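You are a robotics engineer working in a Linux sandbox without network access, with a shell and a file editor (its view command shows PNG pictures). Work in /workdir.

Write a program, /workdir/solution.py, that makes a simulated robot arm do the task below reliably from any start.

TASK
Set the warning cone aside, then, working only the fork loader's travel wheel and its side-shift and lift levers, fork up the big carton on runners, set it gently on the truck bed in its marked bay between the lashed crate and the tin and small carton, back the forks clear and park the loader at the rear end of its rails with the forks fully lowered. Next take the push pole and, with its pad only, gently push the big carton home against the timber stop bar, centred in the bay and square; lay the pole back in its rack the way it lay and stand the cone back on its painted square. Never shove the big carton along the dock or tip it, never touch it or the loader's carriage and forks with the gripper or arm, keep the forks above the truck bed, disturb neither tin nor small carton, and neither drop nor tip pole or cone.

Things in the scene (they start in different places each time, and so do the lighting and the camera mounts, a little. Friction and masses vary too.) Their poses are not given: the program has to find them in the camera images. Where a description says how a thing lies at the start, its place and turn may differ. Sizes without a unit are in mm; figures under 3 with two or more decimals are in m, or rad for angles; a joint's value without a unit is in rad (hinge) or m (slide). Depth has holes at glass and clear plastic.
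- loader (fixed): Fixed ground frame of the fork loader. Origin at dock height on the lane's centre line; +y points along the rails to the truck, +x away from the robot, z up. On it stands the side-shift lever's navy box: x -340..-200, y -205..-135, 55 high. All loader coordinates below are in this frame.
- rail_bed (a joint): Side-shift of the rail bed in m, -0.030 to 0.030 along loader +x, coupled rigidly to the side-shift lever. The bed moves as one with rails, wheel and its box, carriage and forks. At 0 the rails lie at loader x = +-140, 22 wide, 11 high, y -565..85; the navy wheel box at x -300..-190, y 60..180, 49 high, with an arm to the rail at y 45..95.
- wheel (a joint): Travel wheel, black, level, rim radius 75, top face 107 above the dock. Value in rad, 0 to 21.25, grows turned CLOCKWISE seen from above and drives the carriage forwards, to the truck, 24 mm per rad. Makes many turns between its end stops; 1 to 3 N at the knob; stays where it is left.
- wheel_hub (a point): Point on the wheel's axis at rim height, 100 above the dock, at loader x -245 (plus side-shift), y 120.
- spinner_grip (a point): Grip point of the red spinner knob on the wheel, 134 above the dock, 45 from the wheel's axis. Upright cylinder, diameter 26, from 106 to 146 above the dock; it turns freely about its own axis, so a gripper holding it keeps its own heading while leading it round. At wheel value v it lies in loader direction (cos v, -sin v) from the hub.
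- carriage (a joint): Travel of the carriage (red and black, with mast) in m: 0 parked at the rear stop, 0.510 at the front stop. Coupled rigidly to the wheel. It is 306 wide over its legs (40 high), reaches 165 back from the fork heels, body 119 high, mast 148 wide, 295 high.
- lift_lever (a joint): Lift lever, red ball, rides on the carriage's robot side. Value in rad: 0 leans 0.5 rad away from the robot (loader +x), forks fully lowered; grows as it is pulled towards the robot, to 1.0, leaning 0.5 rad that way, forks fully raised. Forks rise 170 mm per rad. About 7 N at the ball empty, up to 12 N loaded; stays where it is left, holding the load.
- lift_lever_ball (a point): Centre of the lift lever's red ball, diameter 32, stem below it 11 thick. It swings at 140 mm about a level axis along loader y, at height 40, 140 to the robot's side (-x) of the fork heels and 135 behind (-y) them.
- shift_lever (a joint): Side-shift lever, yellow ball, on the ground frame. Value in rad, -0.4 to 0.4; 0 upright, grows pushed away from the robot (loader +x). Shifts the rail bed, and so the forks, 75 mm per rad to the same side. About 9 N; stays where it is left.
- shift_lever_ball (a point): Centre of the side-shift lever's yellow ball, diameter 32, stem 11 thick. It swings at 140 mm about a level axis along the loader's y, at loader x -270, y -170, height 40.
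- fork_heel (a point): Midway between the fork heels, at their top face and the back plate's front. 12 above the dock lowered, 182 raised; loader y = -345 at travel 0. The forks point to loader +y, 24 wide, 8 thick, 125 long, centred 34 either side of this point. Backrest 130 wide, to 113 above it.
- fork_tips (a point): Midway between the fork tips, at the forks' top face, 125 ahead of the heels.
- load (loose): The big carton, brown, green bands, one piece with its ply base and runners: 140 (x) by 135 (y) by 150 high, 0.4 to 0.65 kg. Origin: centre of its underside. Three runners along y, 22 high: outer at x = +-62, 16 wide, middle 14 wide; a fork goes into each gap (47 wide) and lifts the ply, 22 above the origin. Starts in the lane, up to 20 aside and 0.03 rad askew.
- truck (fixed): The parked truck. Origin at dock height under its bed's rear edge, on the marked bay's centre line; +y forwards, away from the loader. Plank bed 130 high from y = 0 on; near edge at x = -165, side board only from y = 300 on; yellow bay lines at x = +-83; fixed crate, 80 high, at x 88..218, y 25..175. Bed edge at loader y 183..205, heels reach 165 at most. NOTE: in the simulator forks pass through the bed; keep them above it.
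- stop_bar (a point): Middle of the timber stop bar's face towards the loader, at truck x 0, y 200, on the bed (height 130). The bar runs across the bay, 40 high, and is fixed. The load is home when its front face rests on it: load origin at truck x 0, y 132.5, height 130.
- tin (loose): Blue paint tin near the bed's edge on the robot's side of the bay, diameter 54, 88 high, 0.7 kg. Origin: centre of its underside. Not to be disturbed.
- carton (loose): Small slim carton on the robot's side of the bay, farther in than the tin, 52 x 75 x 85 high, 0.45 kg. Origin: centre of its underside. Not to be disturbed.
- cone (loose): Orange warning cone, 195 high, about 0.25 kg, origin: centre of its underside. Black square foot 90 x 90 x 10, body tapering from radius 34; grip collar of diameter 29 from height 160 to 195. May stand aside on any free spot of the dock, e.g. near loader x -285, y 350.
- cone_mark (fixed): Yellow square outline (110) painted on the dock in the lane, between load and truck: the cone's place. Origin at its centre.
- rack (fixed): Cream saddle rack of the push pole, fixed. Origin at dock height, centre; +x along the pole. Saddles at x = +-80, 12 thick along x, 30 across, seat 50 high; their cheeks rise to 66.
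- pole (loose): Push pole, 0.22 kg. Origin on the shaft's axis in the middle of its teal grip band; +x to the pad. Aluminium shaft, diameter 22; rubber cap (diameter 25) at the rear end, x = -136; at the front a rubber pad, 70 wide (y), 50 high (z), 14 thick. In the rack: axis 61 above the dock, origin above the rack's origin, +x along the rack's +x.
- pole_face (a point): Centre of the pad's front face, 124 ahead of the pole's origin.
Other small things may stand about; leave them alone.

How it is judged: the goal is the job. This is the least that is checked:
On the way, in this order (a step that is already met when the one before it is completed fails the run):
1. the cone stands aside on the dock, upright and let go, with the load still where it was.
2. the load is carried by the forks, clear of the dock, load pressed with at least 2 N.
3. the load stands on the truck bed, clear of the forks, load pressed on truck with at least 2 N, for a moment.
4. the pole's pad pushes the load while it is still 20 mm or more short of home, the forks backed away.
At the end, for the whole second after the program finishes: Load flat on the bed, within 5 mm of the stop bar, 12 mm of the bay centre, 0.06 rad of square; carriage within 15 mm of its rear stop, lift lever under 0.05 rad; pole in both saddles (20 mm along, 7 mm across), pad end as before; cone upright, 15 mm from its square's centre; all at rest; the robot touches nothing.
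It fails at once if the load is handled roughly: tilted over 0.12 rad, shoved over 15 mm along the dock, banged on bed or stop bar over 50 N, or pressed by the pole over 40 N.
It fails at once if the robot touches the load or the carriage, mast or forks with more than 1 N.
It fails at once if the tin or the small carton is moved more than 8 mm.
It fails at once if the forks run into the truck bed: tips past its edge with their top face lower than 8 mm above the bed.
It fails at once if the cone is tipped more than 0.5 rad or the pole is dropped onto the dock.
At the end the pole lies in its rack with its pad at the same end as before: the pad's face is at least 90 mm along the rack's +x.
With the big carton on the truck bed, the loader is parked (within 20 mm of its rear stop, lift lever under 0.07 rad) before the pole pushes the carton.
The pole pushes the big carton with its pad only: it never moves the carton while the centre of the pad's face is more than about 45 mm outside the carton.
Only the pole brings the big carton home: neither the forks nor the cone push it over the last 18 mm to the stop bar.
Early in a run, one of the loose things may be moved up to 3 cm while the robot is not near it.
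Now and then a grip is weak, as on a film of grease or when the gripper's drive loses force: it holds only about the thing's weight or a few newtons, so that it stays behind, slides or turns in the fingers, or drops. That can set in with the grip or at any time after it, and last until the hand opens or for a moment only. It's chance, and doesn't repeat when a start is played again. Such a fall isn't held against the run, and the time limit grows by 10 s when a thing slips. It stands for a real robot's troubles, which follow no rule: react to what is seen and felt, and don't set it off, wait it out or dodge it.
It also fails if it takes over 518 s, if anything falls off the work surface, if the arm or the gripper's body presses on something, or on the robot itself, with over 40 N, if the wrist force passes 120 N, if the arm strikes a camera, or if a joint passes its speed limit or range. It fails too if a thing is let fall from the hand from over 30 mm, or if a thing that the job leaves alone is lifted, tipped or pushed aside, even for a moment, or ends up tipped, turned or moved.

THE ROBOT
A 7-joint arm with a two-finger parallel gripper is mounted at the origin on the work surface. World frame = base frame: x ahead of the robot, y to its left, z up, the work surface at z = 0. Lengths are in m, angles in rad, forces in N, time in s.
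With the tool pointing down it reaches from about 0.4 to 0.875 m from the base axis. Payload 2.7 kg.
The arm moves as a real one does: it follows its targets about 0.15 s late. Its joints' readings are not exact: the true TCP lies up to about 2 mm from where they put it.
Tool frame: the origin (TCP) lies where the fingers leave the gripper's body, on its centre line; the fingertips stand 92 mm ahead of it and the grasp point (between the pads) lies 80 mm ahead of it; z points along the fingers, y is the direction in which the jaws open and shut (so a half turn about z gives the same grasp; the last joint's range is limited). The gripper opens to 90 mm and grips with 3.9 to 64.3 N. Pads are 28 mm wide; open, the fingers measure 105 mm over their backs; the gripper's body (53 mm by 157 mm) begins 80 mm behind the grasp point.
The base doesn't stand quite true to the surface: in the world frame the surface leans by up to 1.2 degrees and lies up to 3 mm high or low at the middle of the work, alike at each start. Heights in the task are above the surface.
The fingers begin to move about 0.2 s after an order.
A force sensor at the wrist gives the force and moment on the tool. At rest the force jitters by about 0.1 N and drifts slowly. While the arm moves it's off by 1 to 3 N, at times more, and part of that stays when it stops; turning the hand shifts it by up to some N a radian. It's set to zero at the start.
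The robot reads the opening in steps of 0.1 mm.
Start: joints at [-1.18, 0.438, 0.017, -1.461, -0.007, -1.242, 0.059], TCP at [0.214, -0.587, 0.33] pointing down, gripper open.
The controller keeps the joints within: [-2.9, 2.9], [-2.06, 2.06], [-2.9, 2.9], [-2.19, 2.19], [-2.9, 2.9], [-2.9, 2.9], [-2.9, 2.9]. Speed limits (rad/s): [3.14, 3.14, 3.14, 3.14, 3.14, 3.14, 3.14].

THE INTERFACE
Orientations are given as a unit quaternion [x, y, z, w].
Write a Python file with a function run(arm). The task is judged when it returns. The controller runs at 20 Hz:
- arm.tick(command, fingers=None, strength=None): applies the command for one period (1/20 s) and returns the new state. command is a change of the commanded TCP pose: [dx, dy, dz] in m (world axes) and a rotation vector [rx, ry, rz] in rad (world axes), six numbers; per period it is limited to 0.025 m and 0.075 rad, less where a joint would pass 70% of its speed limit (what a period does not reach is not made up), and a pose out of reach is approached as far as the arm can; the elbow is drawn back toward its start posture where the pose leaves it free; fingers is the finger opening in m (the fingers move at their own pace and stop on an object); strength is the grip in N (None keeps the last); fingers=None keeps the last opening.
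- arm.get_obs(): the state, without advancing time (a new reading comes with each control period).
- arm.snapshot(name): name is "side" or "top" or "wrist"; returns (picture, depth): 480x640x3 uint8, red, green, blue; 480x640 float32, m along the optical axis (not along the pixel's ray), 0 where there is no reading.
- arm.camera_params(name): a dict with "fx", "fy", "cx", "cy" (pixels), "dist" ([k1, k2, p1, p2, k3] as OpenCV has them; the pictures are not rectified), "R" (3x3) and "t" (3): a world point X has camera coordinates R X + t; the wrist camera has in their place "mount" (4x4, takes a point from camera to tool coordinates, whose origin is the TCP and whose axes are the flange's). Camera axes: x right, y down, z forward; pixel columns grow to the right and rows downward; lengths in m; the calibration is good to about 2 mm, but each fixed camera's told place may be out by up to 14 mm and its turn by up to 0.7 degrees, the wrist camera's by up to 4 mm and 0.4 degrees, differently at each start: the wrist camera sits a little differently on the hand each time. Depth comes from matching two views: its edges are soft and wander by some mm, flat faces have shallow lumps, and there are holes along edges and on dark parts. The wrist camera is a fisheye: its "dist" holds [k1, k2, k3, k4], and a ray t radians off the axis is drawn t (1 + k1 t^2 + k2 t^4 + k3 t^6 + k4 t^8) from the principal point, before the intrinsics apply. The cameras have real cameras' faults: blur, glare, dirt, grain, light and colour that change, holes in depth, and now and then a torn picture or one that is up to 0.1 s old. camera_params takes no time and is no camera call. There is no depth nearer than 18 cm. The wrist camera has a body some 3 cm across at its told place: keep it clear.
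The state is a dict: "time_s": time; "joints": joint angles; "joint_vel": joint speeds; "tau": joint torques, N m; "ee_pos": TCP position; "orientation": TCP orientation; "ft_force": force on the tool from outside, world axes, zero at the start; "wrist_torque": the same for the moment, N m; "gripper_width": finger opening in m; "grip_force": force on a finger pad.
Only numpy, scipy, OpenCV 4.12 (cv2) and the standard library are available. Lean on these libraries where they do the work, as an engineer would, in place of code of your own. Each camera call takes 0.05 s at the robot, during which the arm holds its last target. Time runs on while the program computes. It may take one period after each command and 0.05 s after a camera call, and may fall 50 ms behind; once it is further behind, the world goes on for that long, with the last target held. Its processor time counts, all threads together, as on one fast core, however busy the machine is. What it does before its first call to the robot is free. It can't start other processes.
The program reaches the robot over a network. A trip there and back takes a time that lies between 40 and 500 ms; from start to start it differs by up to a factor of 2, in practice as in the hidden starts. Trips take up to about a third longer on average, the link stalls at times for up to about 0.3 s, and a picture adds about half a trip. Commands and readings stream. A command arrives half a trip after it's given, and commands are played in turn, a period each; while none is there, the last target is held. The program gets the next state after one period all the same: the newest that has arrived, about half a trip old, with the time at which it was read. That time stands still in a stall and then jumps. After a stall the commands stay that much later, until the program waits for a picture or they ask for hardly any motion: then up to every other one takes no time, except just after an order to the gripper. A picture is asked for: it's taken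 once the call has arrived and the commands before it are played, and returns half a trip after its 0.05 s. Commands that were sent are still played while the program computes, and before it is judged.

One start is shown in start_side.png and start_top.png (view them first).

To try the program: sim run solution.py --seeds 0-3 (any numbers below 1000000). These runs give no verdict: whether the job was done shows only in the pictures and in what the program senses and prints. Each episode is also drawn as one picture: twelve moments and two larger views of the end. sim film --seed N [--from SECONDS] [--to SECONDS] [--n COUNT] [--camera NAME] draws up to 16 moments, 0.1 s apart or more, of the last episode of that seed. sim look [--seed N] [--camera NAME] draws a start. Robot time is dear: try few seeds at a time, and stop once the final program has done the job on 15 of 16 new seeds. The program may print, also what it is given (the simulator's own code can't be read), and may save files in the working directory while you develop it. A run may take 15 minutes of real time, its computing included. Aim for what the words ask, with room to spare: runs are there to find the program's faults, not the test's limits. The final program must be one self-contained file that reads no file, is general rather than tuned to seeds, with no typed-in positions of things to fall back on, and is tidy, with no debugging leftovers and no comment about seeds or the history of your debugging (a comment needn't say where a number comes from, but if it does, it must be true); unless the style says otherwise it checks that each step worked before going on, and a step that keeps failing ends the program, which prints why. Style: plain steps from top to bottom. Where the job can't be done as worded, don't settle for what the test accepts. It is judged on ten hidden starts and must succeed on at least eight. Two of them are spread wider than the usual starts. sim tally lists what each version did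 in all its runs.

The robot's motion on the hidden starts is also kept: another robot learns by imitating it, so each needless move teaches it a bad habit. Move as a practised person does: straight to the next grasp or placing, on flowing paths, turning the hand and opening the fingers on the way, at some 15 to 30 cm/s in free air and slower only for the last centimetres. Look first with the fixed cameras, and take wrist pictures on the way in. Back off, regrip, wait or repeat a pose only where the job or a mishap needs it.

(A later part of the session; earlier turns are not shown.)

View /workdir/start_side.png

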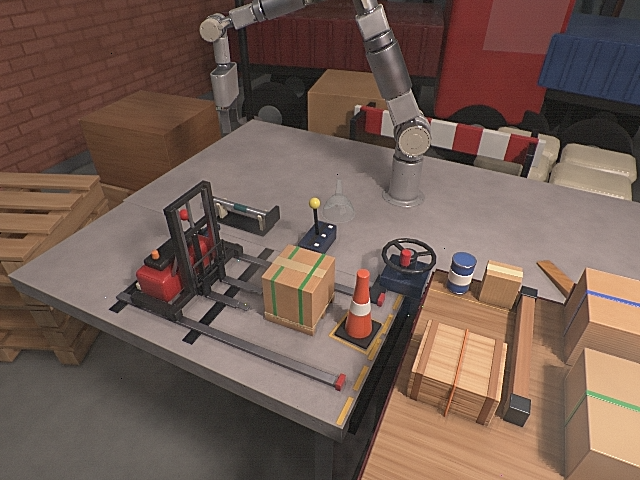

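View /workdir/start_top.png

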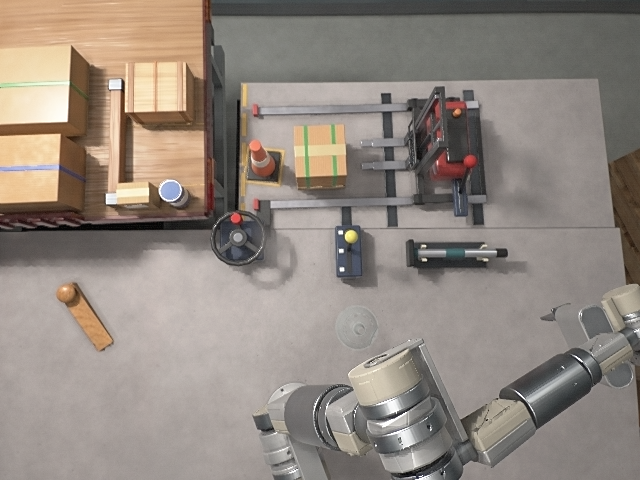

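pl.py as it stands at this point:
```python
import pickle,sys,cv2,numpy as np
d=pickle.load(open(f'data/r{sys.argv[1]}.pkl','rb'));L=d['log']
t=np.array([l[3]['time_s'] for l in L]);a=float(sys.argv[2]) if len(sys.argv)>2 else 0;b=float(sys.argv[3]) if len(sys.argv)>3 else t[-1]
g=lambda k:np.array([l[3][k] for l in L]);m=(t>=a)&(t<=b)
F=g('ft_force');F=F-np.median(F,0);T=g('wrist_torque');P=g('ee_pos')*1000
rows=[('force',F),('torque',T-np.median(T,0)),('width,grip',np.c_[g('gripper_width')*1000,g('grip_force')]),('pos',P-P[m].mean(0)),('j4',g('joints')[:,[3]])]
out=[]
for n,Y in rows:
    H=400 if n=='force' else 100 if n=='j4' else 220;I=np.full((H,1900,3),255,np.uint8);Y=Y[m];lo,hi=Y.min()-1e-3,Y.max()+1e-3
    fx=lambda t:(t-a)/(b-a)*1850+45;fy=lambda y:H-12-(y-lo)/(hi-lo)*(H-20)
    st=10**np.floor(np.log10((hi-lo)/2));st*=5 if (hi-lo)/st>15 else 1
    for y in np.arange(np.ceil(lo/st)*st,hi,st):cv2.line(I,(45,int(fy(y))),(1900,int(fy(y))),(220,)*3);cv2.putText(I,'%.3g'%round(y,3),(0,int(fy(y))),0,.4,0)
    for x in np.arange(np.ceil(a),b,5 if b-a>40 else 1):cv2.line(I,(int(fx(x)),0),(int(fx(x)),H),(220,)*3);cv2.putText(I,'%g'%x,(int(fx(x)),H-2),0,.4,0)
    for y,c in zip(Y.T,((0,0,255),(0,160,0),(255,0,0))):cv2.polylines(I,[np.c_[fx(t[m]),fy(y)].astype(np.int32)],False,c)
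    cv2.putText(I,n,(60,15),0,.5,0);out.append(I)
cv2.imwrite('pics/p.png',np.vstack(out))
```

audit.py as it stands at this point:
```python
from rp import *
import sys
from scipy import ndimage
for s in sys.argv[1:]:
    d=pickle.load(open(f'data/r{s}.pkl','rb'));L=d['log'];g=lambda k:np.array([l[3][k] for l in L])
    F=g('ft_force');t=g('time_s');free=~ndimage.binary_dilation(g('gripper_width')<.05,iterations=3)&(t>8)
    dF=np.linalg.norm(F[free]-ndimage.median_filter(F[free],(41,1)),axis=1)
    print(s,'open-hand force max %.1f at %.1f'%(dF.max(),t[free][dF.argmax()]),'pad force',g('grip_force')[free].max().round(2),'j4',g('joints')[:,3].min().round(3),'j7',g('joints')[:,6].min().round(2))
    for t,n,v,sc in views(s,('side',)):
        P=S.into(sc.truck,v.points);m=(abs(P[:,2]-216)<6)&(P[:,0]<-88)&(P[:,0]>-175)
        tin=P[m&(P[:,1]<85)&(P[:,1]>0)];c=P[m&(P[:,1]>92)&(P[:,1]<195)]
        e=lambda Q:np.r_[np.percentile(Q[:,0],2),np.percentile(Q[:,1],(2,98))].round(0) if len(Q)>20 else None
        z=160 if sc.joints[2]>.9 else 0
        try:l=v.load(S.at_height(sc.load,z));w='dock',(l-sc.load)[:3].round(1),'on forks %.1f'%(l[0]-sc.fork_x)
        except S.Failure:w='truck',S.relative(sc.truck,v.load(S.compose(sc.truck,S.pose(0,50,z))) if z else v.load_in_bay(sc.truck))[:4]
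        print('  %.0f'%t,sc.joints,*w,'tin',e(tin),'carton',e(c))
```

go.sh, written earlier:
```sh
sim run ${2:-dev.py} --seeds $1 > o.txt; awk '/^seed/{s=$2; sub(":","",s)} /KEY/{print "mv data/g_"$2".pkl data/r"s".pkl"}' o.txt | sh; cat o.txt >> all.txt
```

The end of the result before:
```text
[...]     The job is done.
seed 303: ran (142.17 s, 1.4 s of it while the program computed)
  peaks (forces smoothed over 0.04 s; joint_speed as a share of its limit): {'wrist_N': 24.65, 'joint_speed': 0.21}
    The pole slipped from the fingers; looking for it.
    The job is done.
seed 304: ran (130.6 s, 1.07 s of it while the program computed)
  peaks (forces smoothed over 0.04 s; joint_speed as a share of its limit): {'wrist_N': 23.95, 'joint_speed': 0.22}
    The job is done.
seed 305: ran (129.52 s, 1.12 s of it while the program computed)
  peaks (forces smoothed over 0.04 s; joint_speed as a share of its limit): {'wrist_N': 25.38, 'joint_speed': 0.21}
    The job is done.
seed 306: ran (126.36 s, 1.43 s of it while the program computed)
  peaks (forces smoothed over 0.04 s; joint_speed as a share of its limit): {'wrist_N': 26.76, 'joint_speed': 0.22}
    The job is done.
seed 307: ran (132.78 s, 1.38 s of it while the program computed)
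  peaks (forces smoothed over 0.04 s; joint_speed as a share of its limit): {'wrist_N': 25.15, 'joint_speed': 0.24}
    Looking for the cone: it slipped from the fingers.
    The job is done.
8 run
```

```bash
cd /workdir; python3 -c "
import cv2,glob,numpy as np
cv2.imwrite('pics/f.png',np.vstack([cv2.imread(glob.glob(f'pics/film_*_{s}.png')[0])[:675] for s in (300,303,307)]))"
```

View /workdir/pics/f.png

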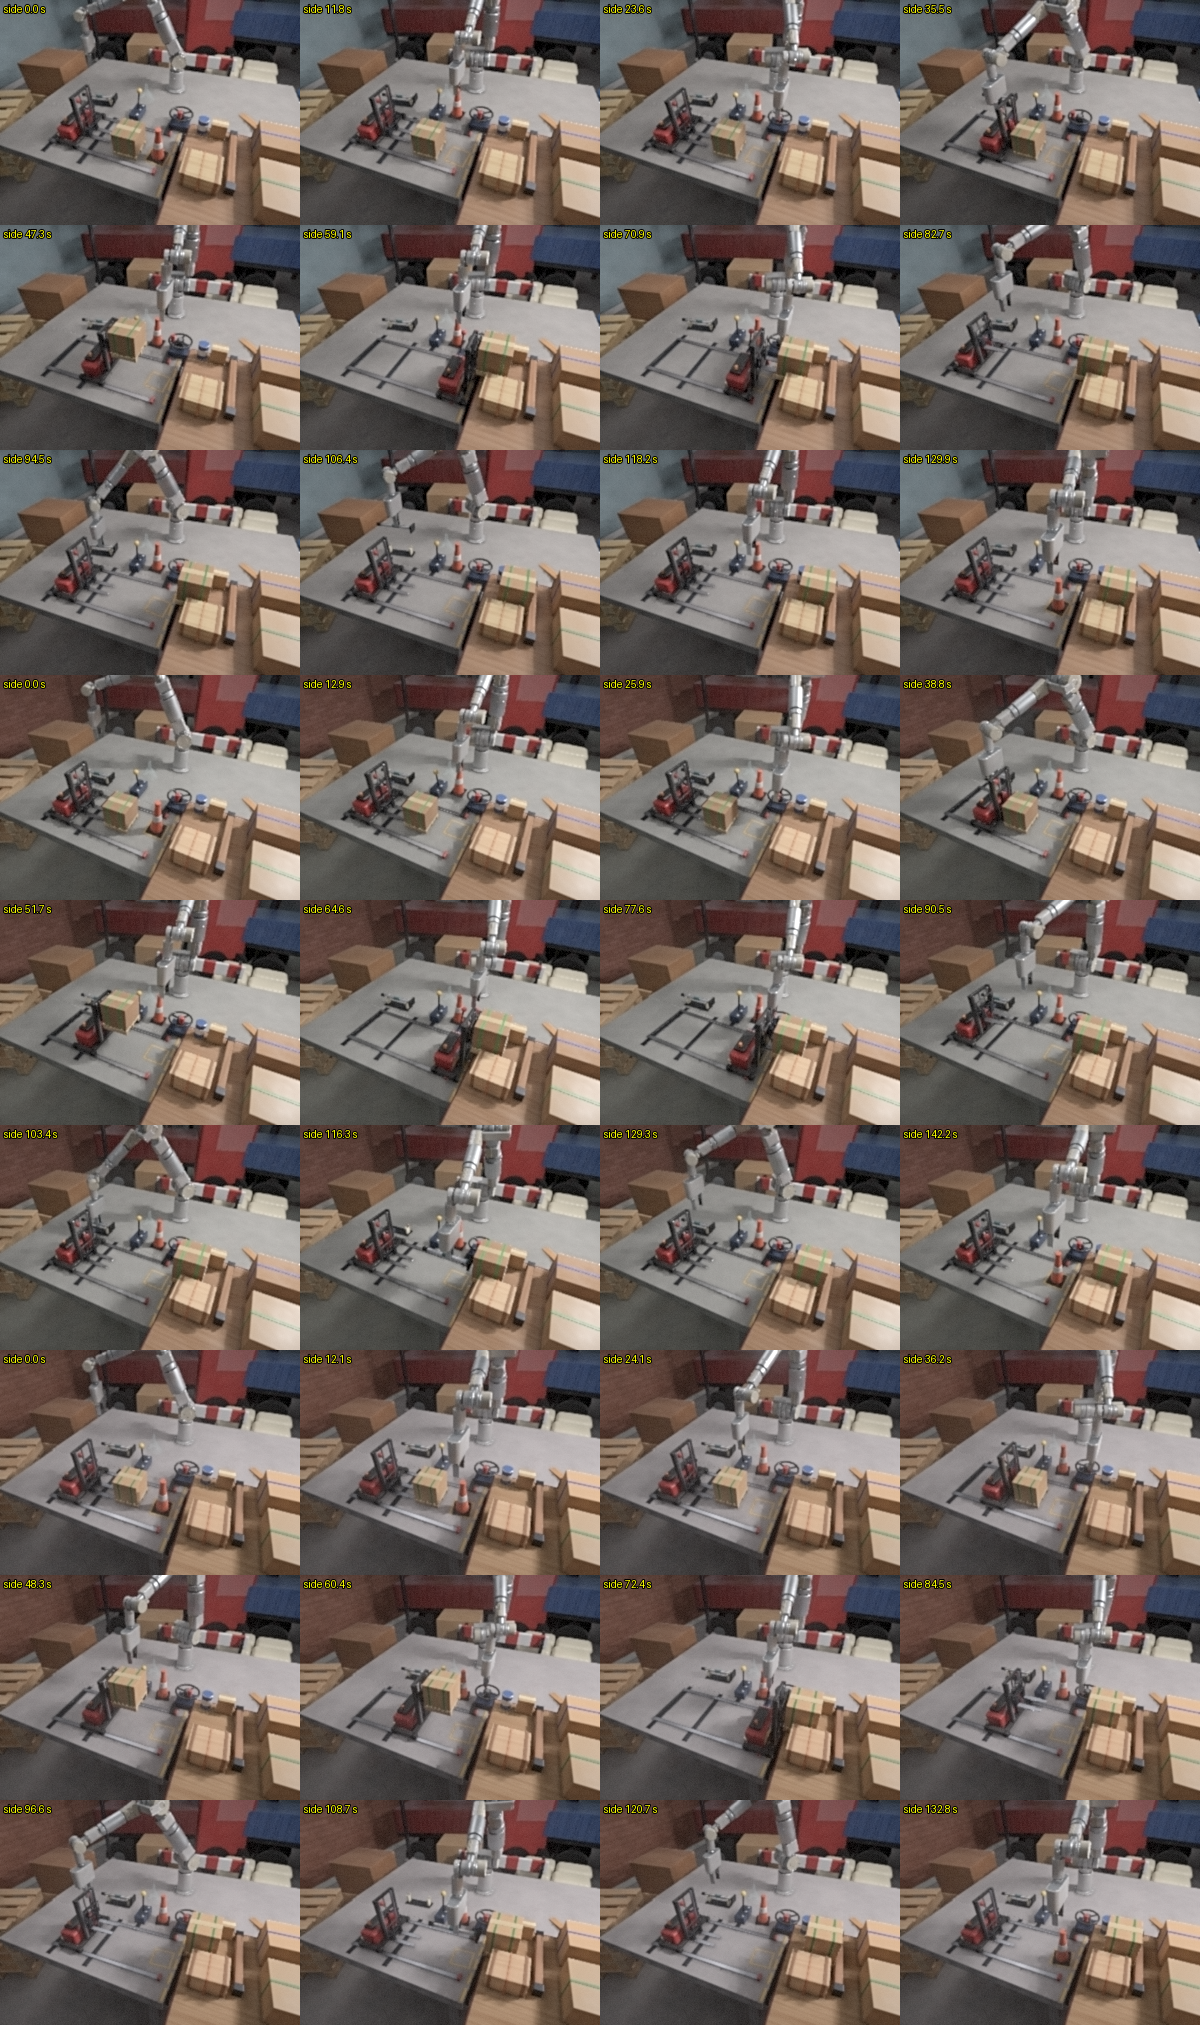

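```bash
cd /workdir; a=$(sim film --seed 300 --from 115.5 --to 118.5 --n 12 --camera wrist | cut -d' ' -f2); b=$(sim film --seed 300 --from 93 --to 110 --n 16 --camera wrist| cut -d' ' -f2); python3 -c "
import cv2,numpy as np
cv2.imwrite('pics/f.png',np.vstack([cv2.imread(p) for p in ('$a','$b')]))"
```

View /workdir/pics/f.png

```bash
cd /workdir; sh go.sh 300; grep -v ' look ' o.txt; python3 pl.py 300; OMP_NUM_THREADS=1 python3 audit.py 300
```

View /workdir/pics/p.png

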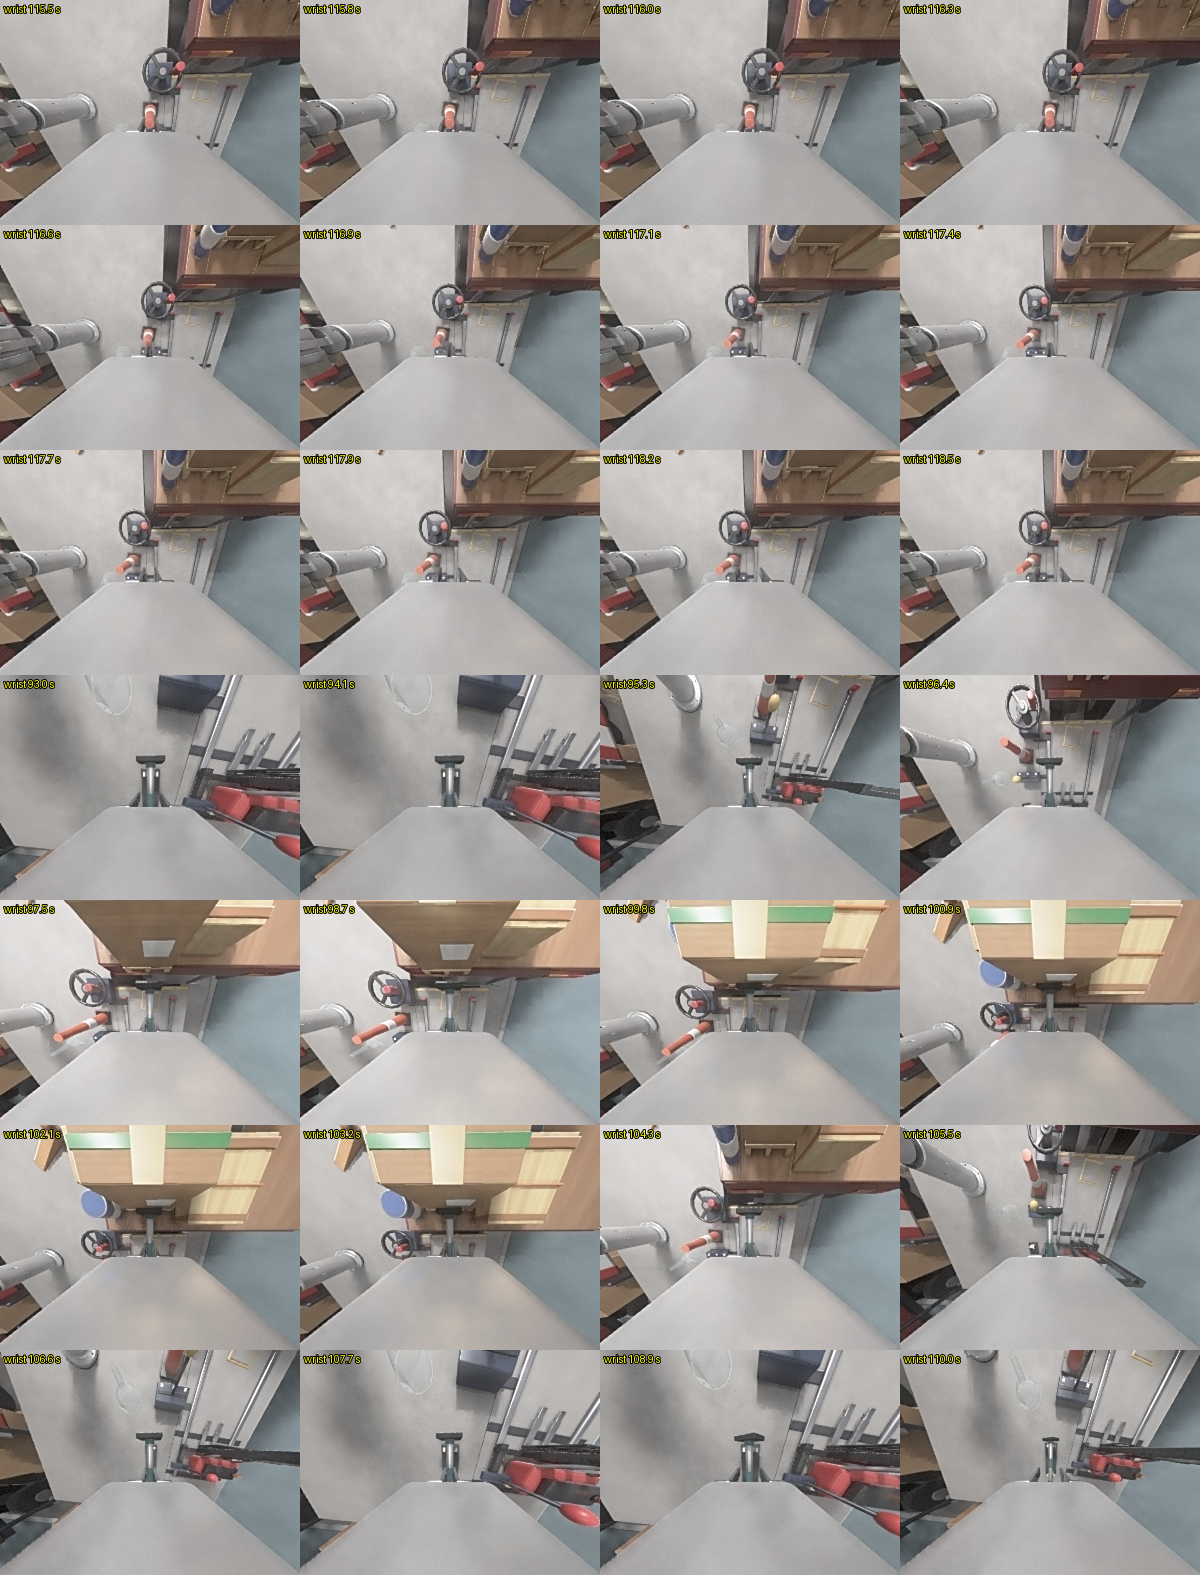

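```text
seed 300: ran (124.67 s, 1.77 s of it while the program computed)
  peaks (forces smoothed over 0.04 s; joint_speed as a share of its limit): {'wrist_N': 26.58, 'joint_speed': 0.22}
  printed:
    123.0 The job is done.
    KEY 40739
seed 300 drawn, picture: /workdir/pics/film_79_300.png
1 run
300 open-hand force max 2.4 at 81.7 pad force 0.0 j4 -2.125 j7 -2.6
  20 [ 0.107  0.031 -0.019] dock [ 0.4 -0.2  0.3] on forks -0.4 tin [-137.   41.   84.] carton [-138.  105.  173.]
  30 [ 0.103  7.25  -0.019] dock [ 0.5 -0.1  0.6] on forks -0.0 tin [-136.   41.   84.] carton [-137.  105.  174.]
  39 [0.106 7.25  1.001] dock [  0.4   2.5 160. ] on forks -0.4 tin [-138.   41.   84.] carton [-137.  105.  174.]
  45 [-0.053  7.25   1.001] dock [-11.1   2.7 160.1] on forks 0.1 tin [-137.   42.   84.] carton [-138.  105.  174.]
  58 [-0.044 21.131  1.001] truck [ -0.895  43.525 159.915   0.016] tin None carton [-137.  122.  174.]
  65 [-0.042 21.131  0.778] truck [ -1.011  43.772 130.311   0.017] tin None carton [-135.  119.  174.]
  81 [-0.041  0.14   0.786] truck [ -1.301  43.559 129.89    0.018] tin None carton [-137.  119.  173.]
  90 [-0.04   0.14  -0.004] truck [ -0.729  43.353 129.932   0.019] tin None carton [-140.  118.  174.]
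  99 [-0.04   0.14  -0.004] truck [ -1.235  43.615 130.282   0.026] tin None carton [-139.  119.  174.]
  104 [-0.04   0.14  -0.004] truck [ -0.485 131.169 129.835  -0.009] tin [-136.   40.   60.] carton None
```

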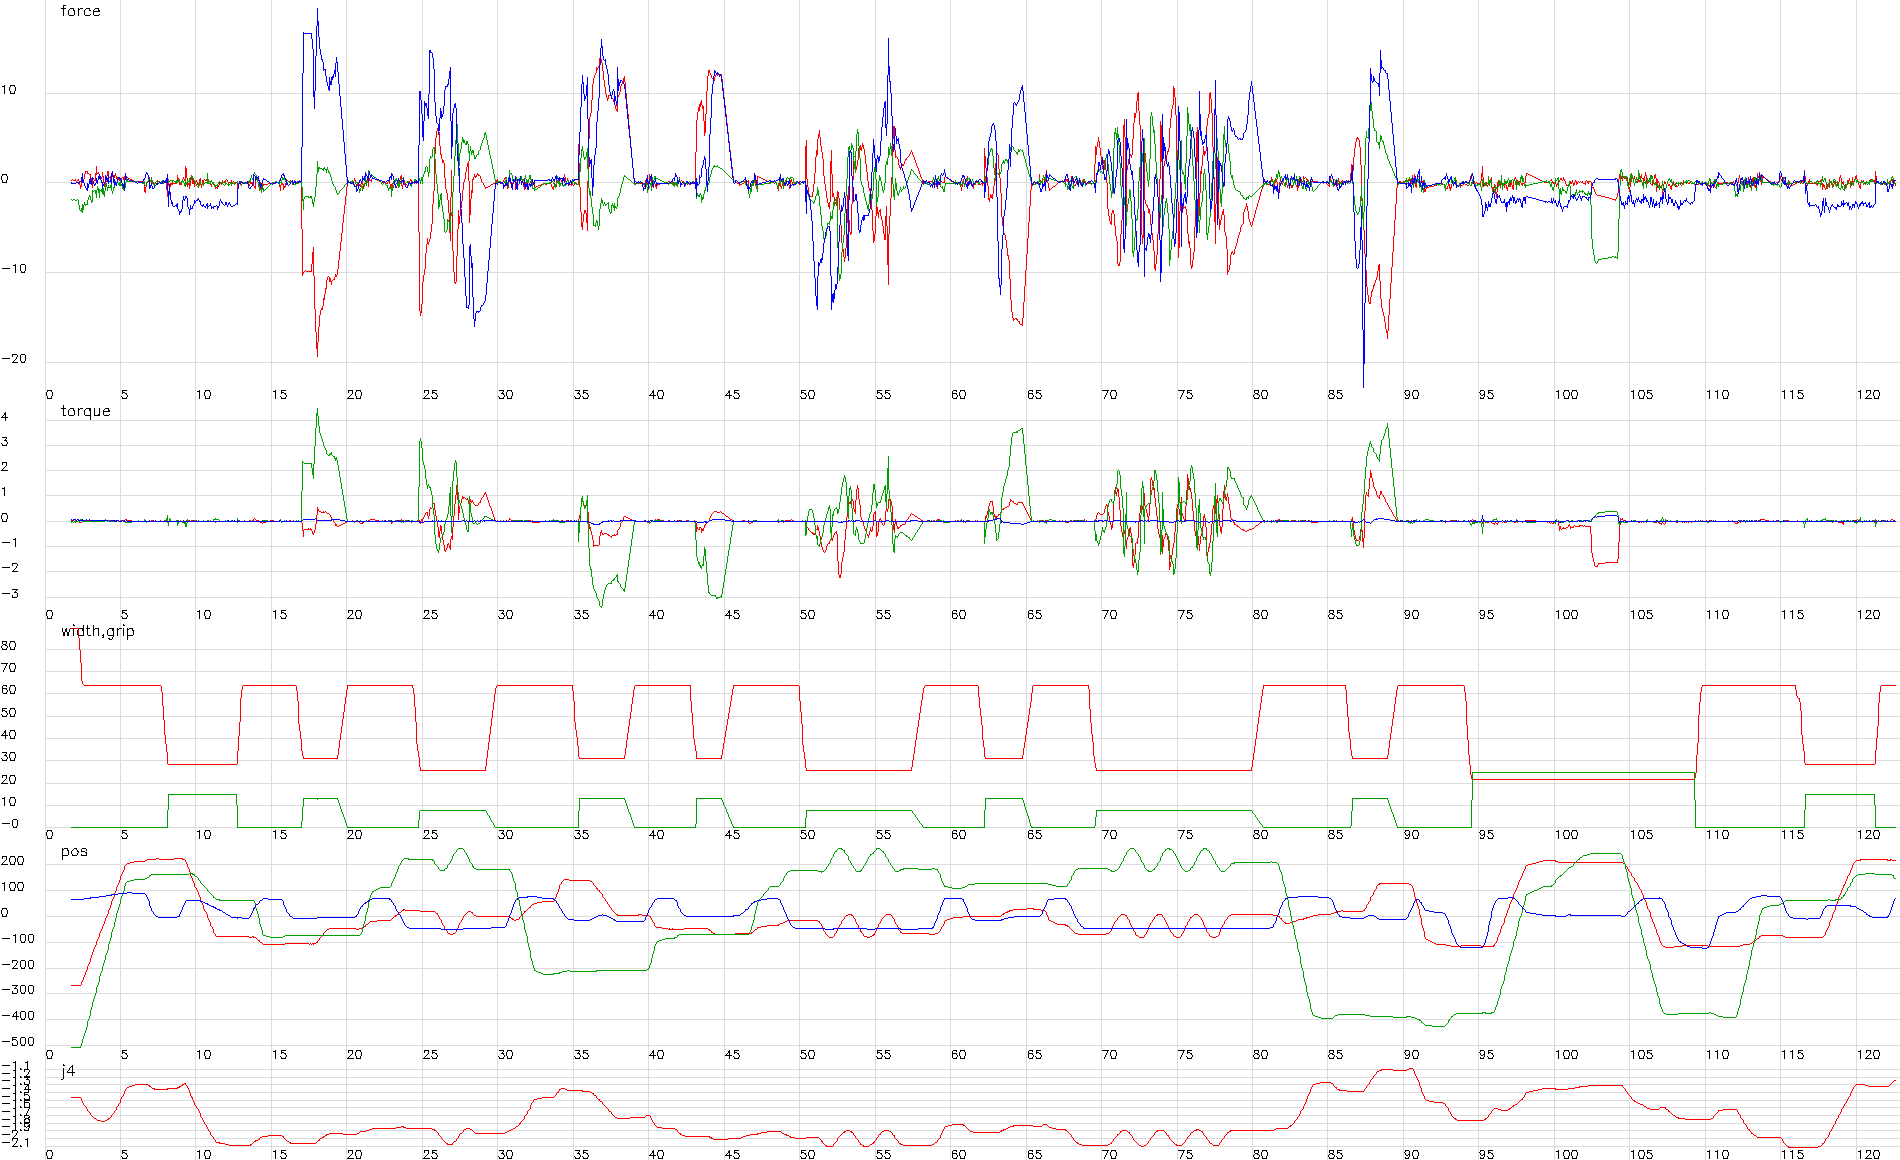

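```bash
cd /workdir; md5sum solution.py; sim run solution.py --seeds 308-315 | grep -v -e printed -e drawn; python3 -c "
import cv2,glob,numpy as np
I=[cv2.resize(cv2.imread(sorted(glob.glob(f'pics/film_*_{s}.png'))[0])[675:1000,130:1130],(660,215),interpolation=cv2.INTER_AREA) for s in range(300,316)]+2*[np.zeros((215,660,3),np.uint8)]
cv2.imwrite('pics/f.png',np.vstack([np.hstack(I[i:i+3]) for i in range(0,18,3)]))"; sim tally | tail -15
```

View /workdir/pics/f.png

```text
e26a71cbb1a592b2d5a0367548c7efaf  solution.py
seed 308: ran (123.52 s, 1.18 s of it while the program computed)
  peaks (forces smoothed over 0.04 s; joint_speed as a share of its limit): {'wrist_N': 25.21, 'joint_speed': 0.22}
    The job is done.
seed 309: ran (131.76 s, 1.38 s of it while the program computed)
  peaks (forces smoothed over 0.04 s; joint_speed as a share of its limit): {'wrist_N': 23.45, 'joint_speed': 0.27}
    Looking for the cone: it slipped from the fingers.
    The job is done.
seed 310: ran (130.43 s, 1.17 s of it while the program computed)
  peaks (forces smoothed over 0.04 s; joint_speed as a share of its limit): {'wrist_N': 23.16, 'joint_speed': 0.24}
    The job is done.
seed 311: ran (124.82 s, 1.32 s of it while the program computed)
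  peaks (forces smoothed over 0.04 s; joint_speed as a share of its limit): {'wrist_N': 25.25, 'joint_speed': 0.22}
    The job is done.
seed 312: ran (121.88 s, 1.23 s of it while the program computed)
  peaks (forces smoothed over 0.04 s; joint_speed as a share of its limit): {'wrist_N': 24.24, 'joint_speed': 0.26}
    The job is done.
seed 313: ran (121.51 s, 1.12 s of it while the program computed)
  peaks (forces smoothed over 0.04 s; joint_speed as a share of its limit): {'wrist_N': 24.85, 'joint_speed': 0.27}
    The job is done.
seed 314: ran (133.77 s, 1.37 s of it while the program computed)
  peaks (forces smoothed over 0.04 s; joint_speed as a share of its limit): {'wrist_N': 24.76, 'joint_speed': 0.26}
    The job is done.
seed 315: ran (136.21 s, 1.38 s of it while the program computed)
  peaks (forces smoothed over 0.04 s; joint_speed as a share of its limit): {'wrist_N': 28.67, 'joint_speed': 0.24}
    The job is done.
8 run
version 1, grab.py: 2 runs, on seeds 0-1; peak wrist force 0 N, highest fall 0 mm, largest shift of a thing to be left alone 0 mm
version 2, grab.py: 12 runs, on seeds 2-13; peak wrist force 0 N, highest fall 0 mm, largest shift of a thing to be left alone 0 mm
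version 3, ex1.py: 1 runs, on seeds 0; peak wrist force 1 N, highest fall 0 mm, largest shift of a thing to be left alone 0 mm
version 4, dev.py: 9 runs, on seeds 0-8; peak wrist force 42 N, highest fall 0 mm, largest shift of a thing to be left alone 0 mm
version 5, inj.py: 9 runs, on seeds 5-7; peak wrist force 120 N, highest fall 147 mm, largest shift of a thing to be left alone 0 mm
version 6, inj.py: 3 runs, on seeds 5-7; peak wrist force 54 N, highest fall 108 mm, largest shift of a thing to be left alone 0 mm
version 7, inj.py: 2 runs, on seeds 5-6; peak wrist force 54 N, highest fall 92 mm, largest shift of a thing to be left alone 0 mm
version 8, see.py: 24 runs, on seeds 100-123; peak wrist force 0 N, highest fall 0 mm, largest shift of a thing to be left alone 0 mm
version 9, inj.py: 2 runs, on seeds 5-6; peak wrist force 7 N, highest fall 237 mm, largest shift of a thing to be left alone 0 mm
version 10, inj.py: 2 runs, on seeds 5-6; peak wrist force 15 N, highest fall 108 mm, largest shift of a thing to be left alone 0 mm
version 11, dev.py: 5 runs, on seeds 200-203,300; peak wrist force 28 N, highest fall 0 mm, largest shift of a thing to be left alone 0 mm
version 12, solution.py as it stands: 16 runs, on seeds 300-315; peak wrist force 68 N, highest fall 1 mm, largest shift of a thing to be left alone 0 mm
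```

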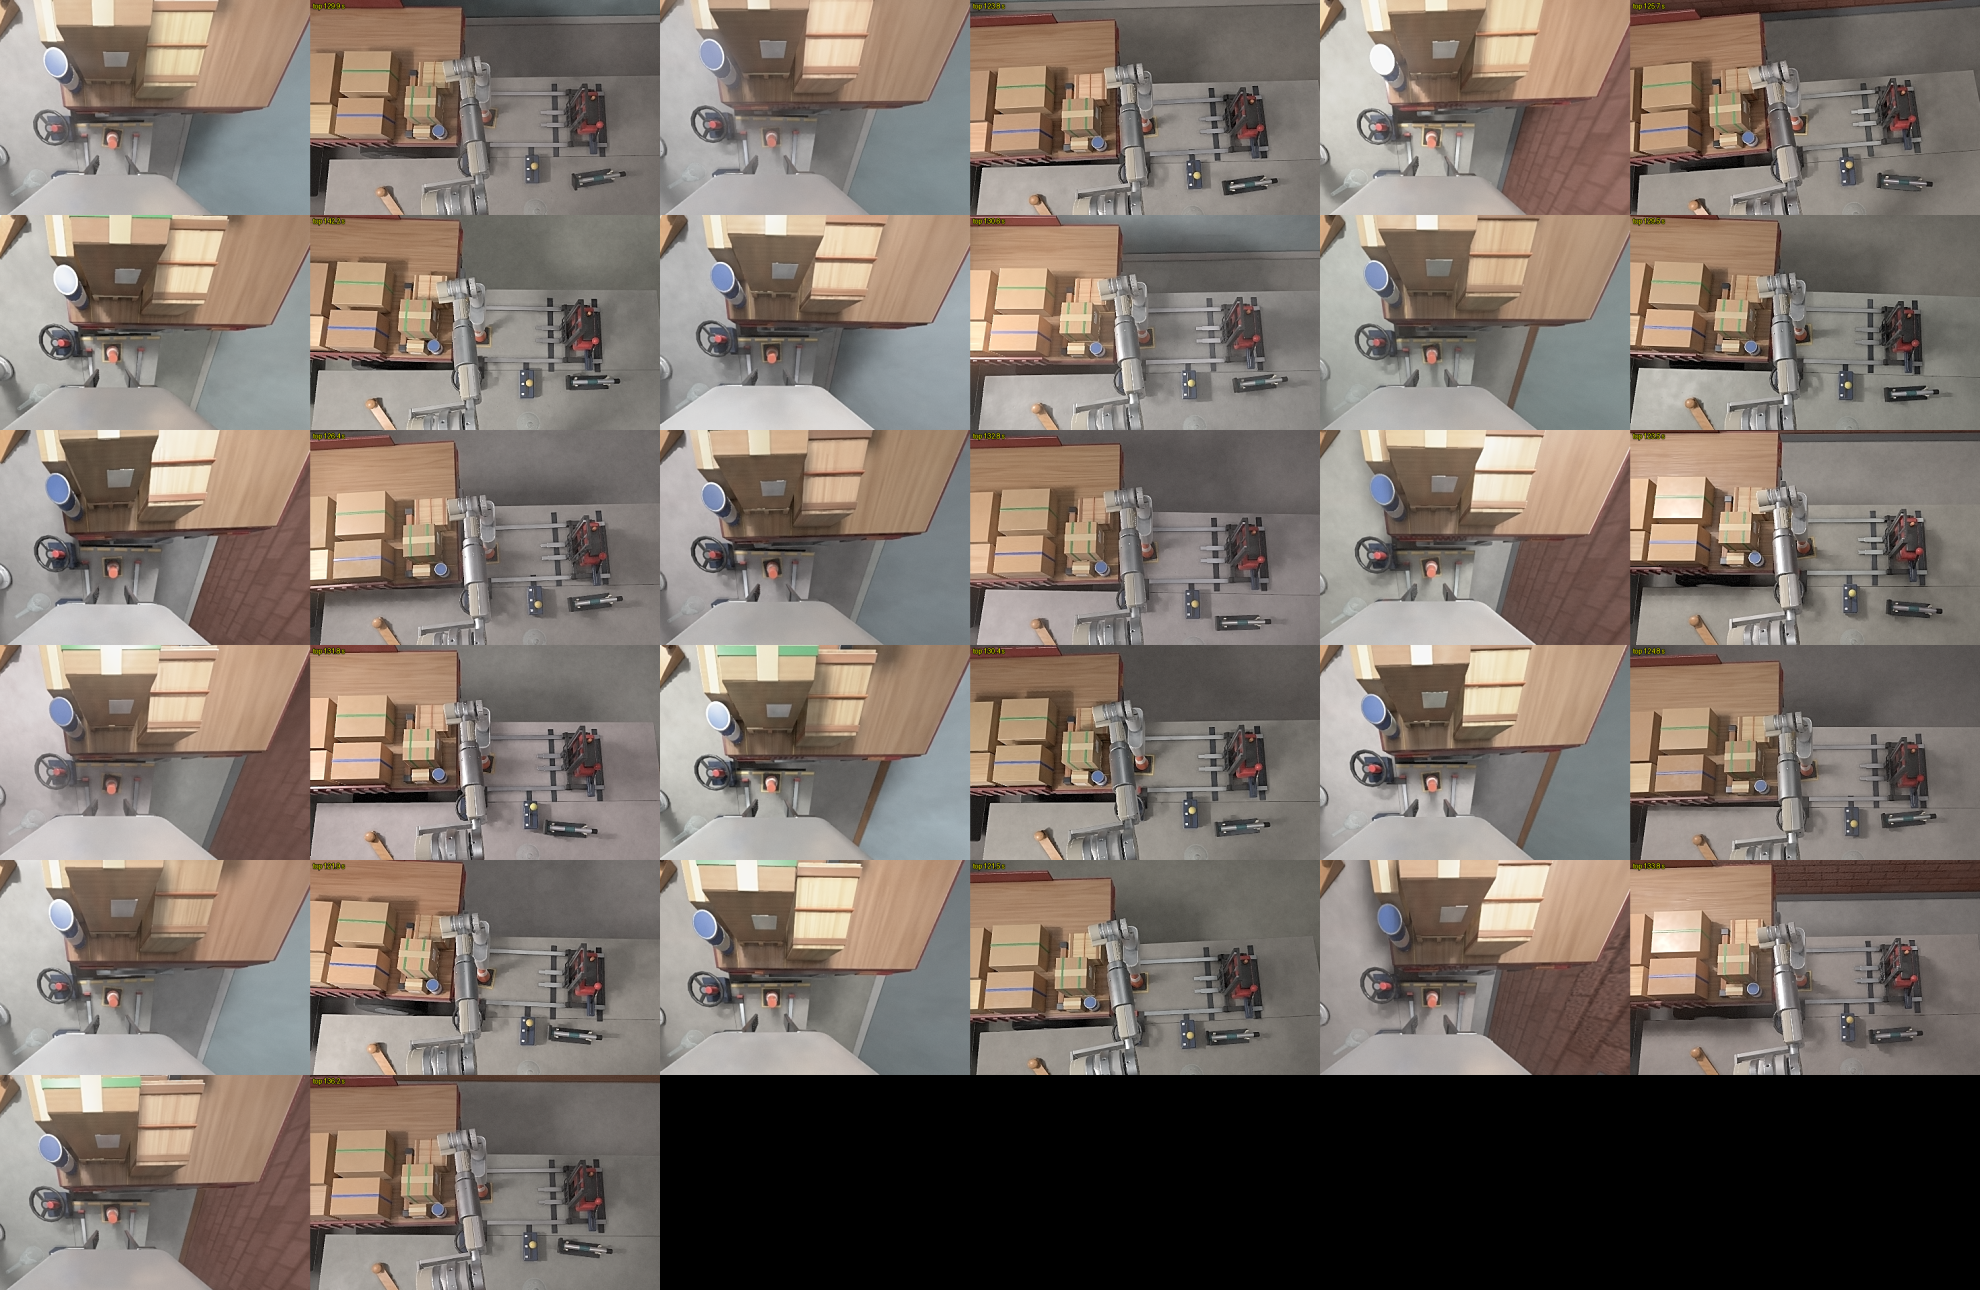

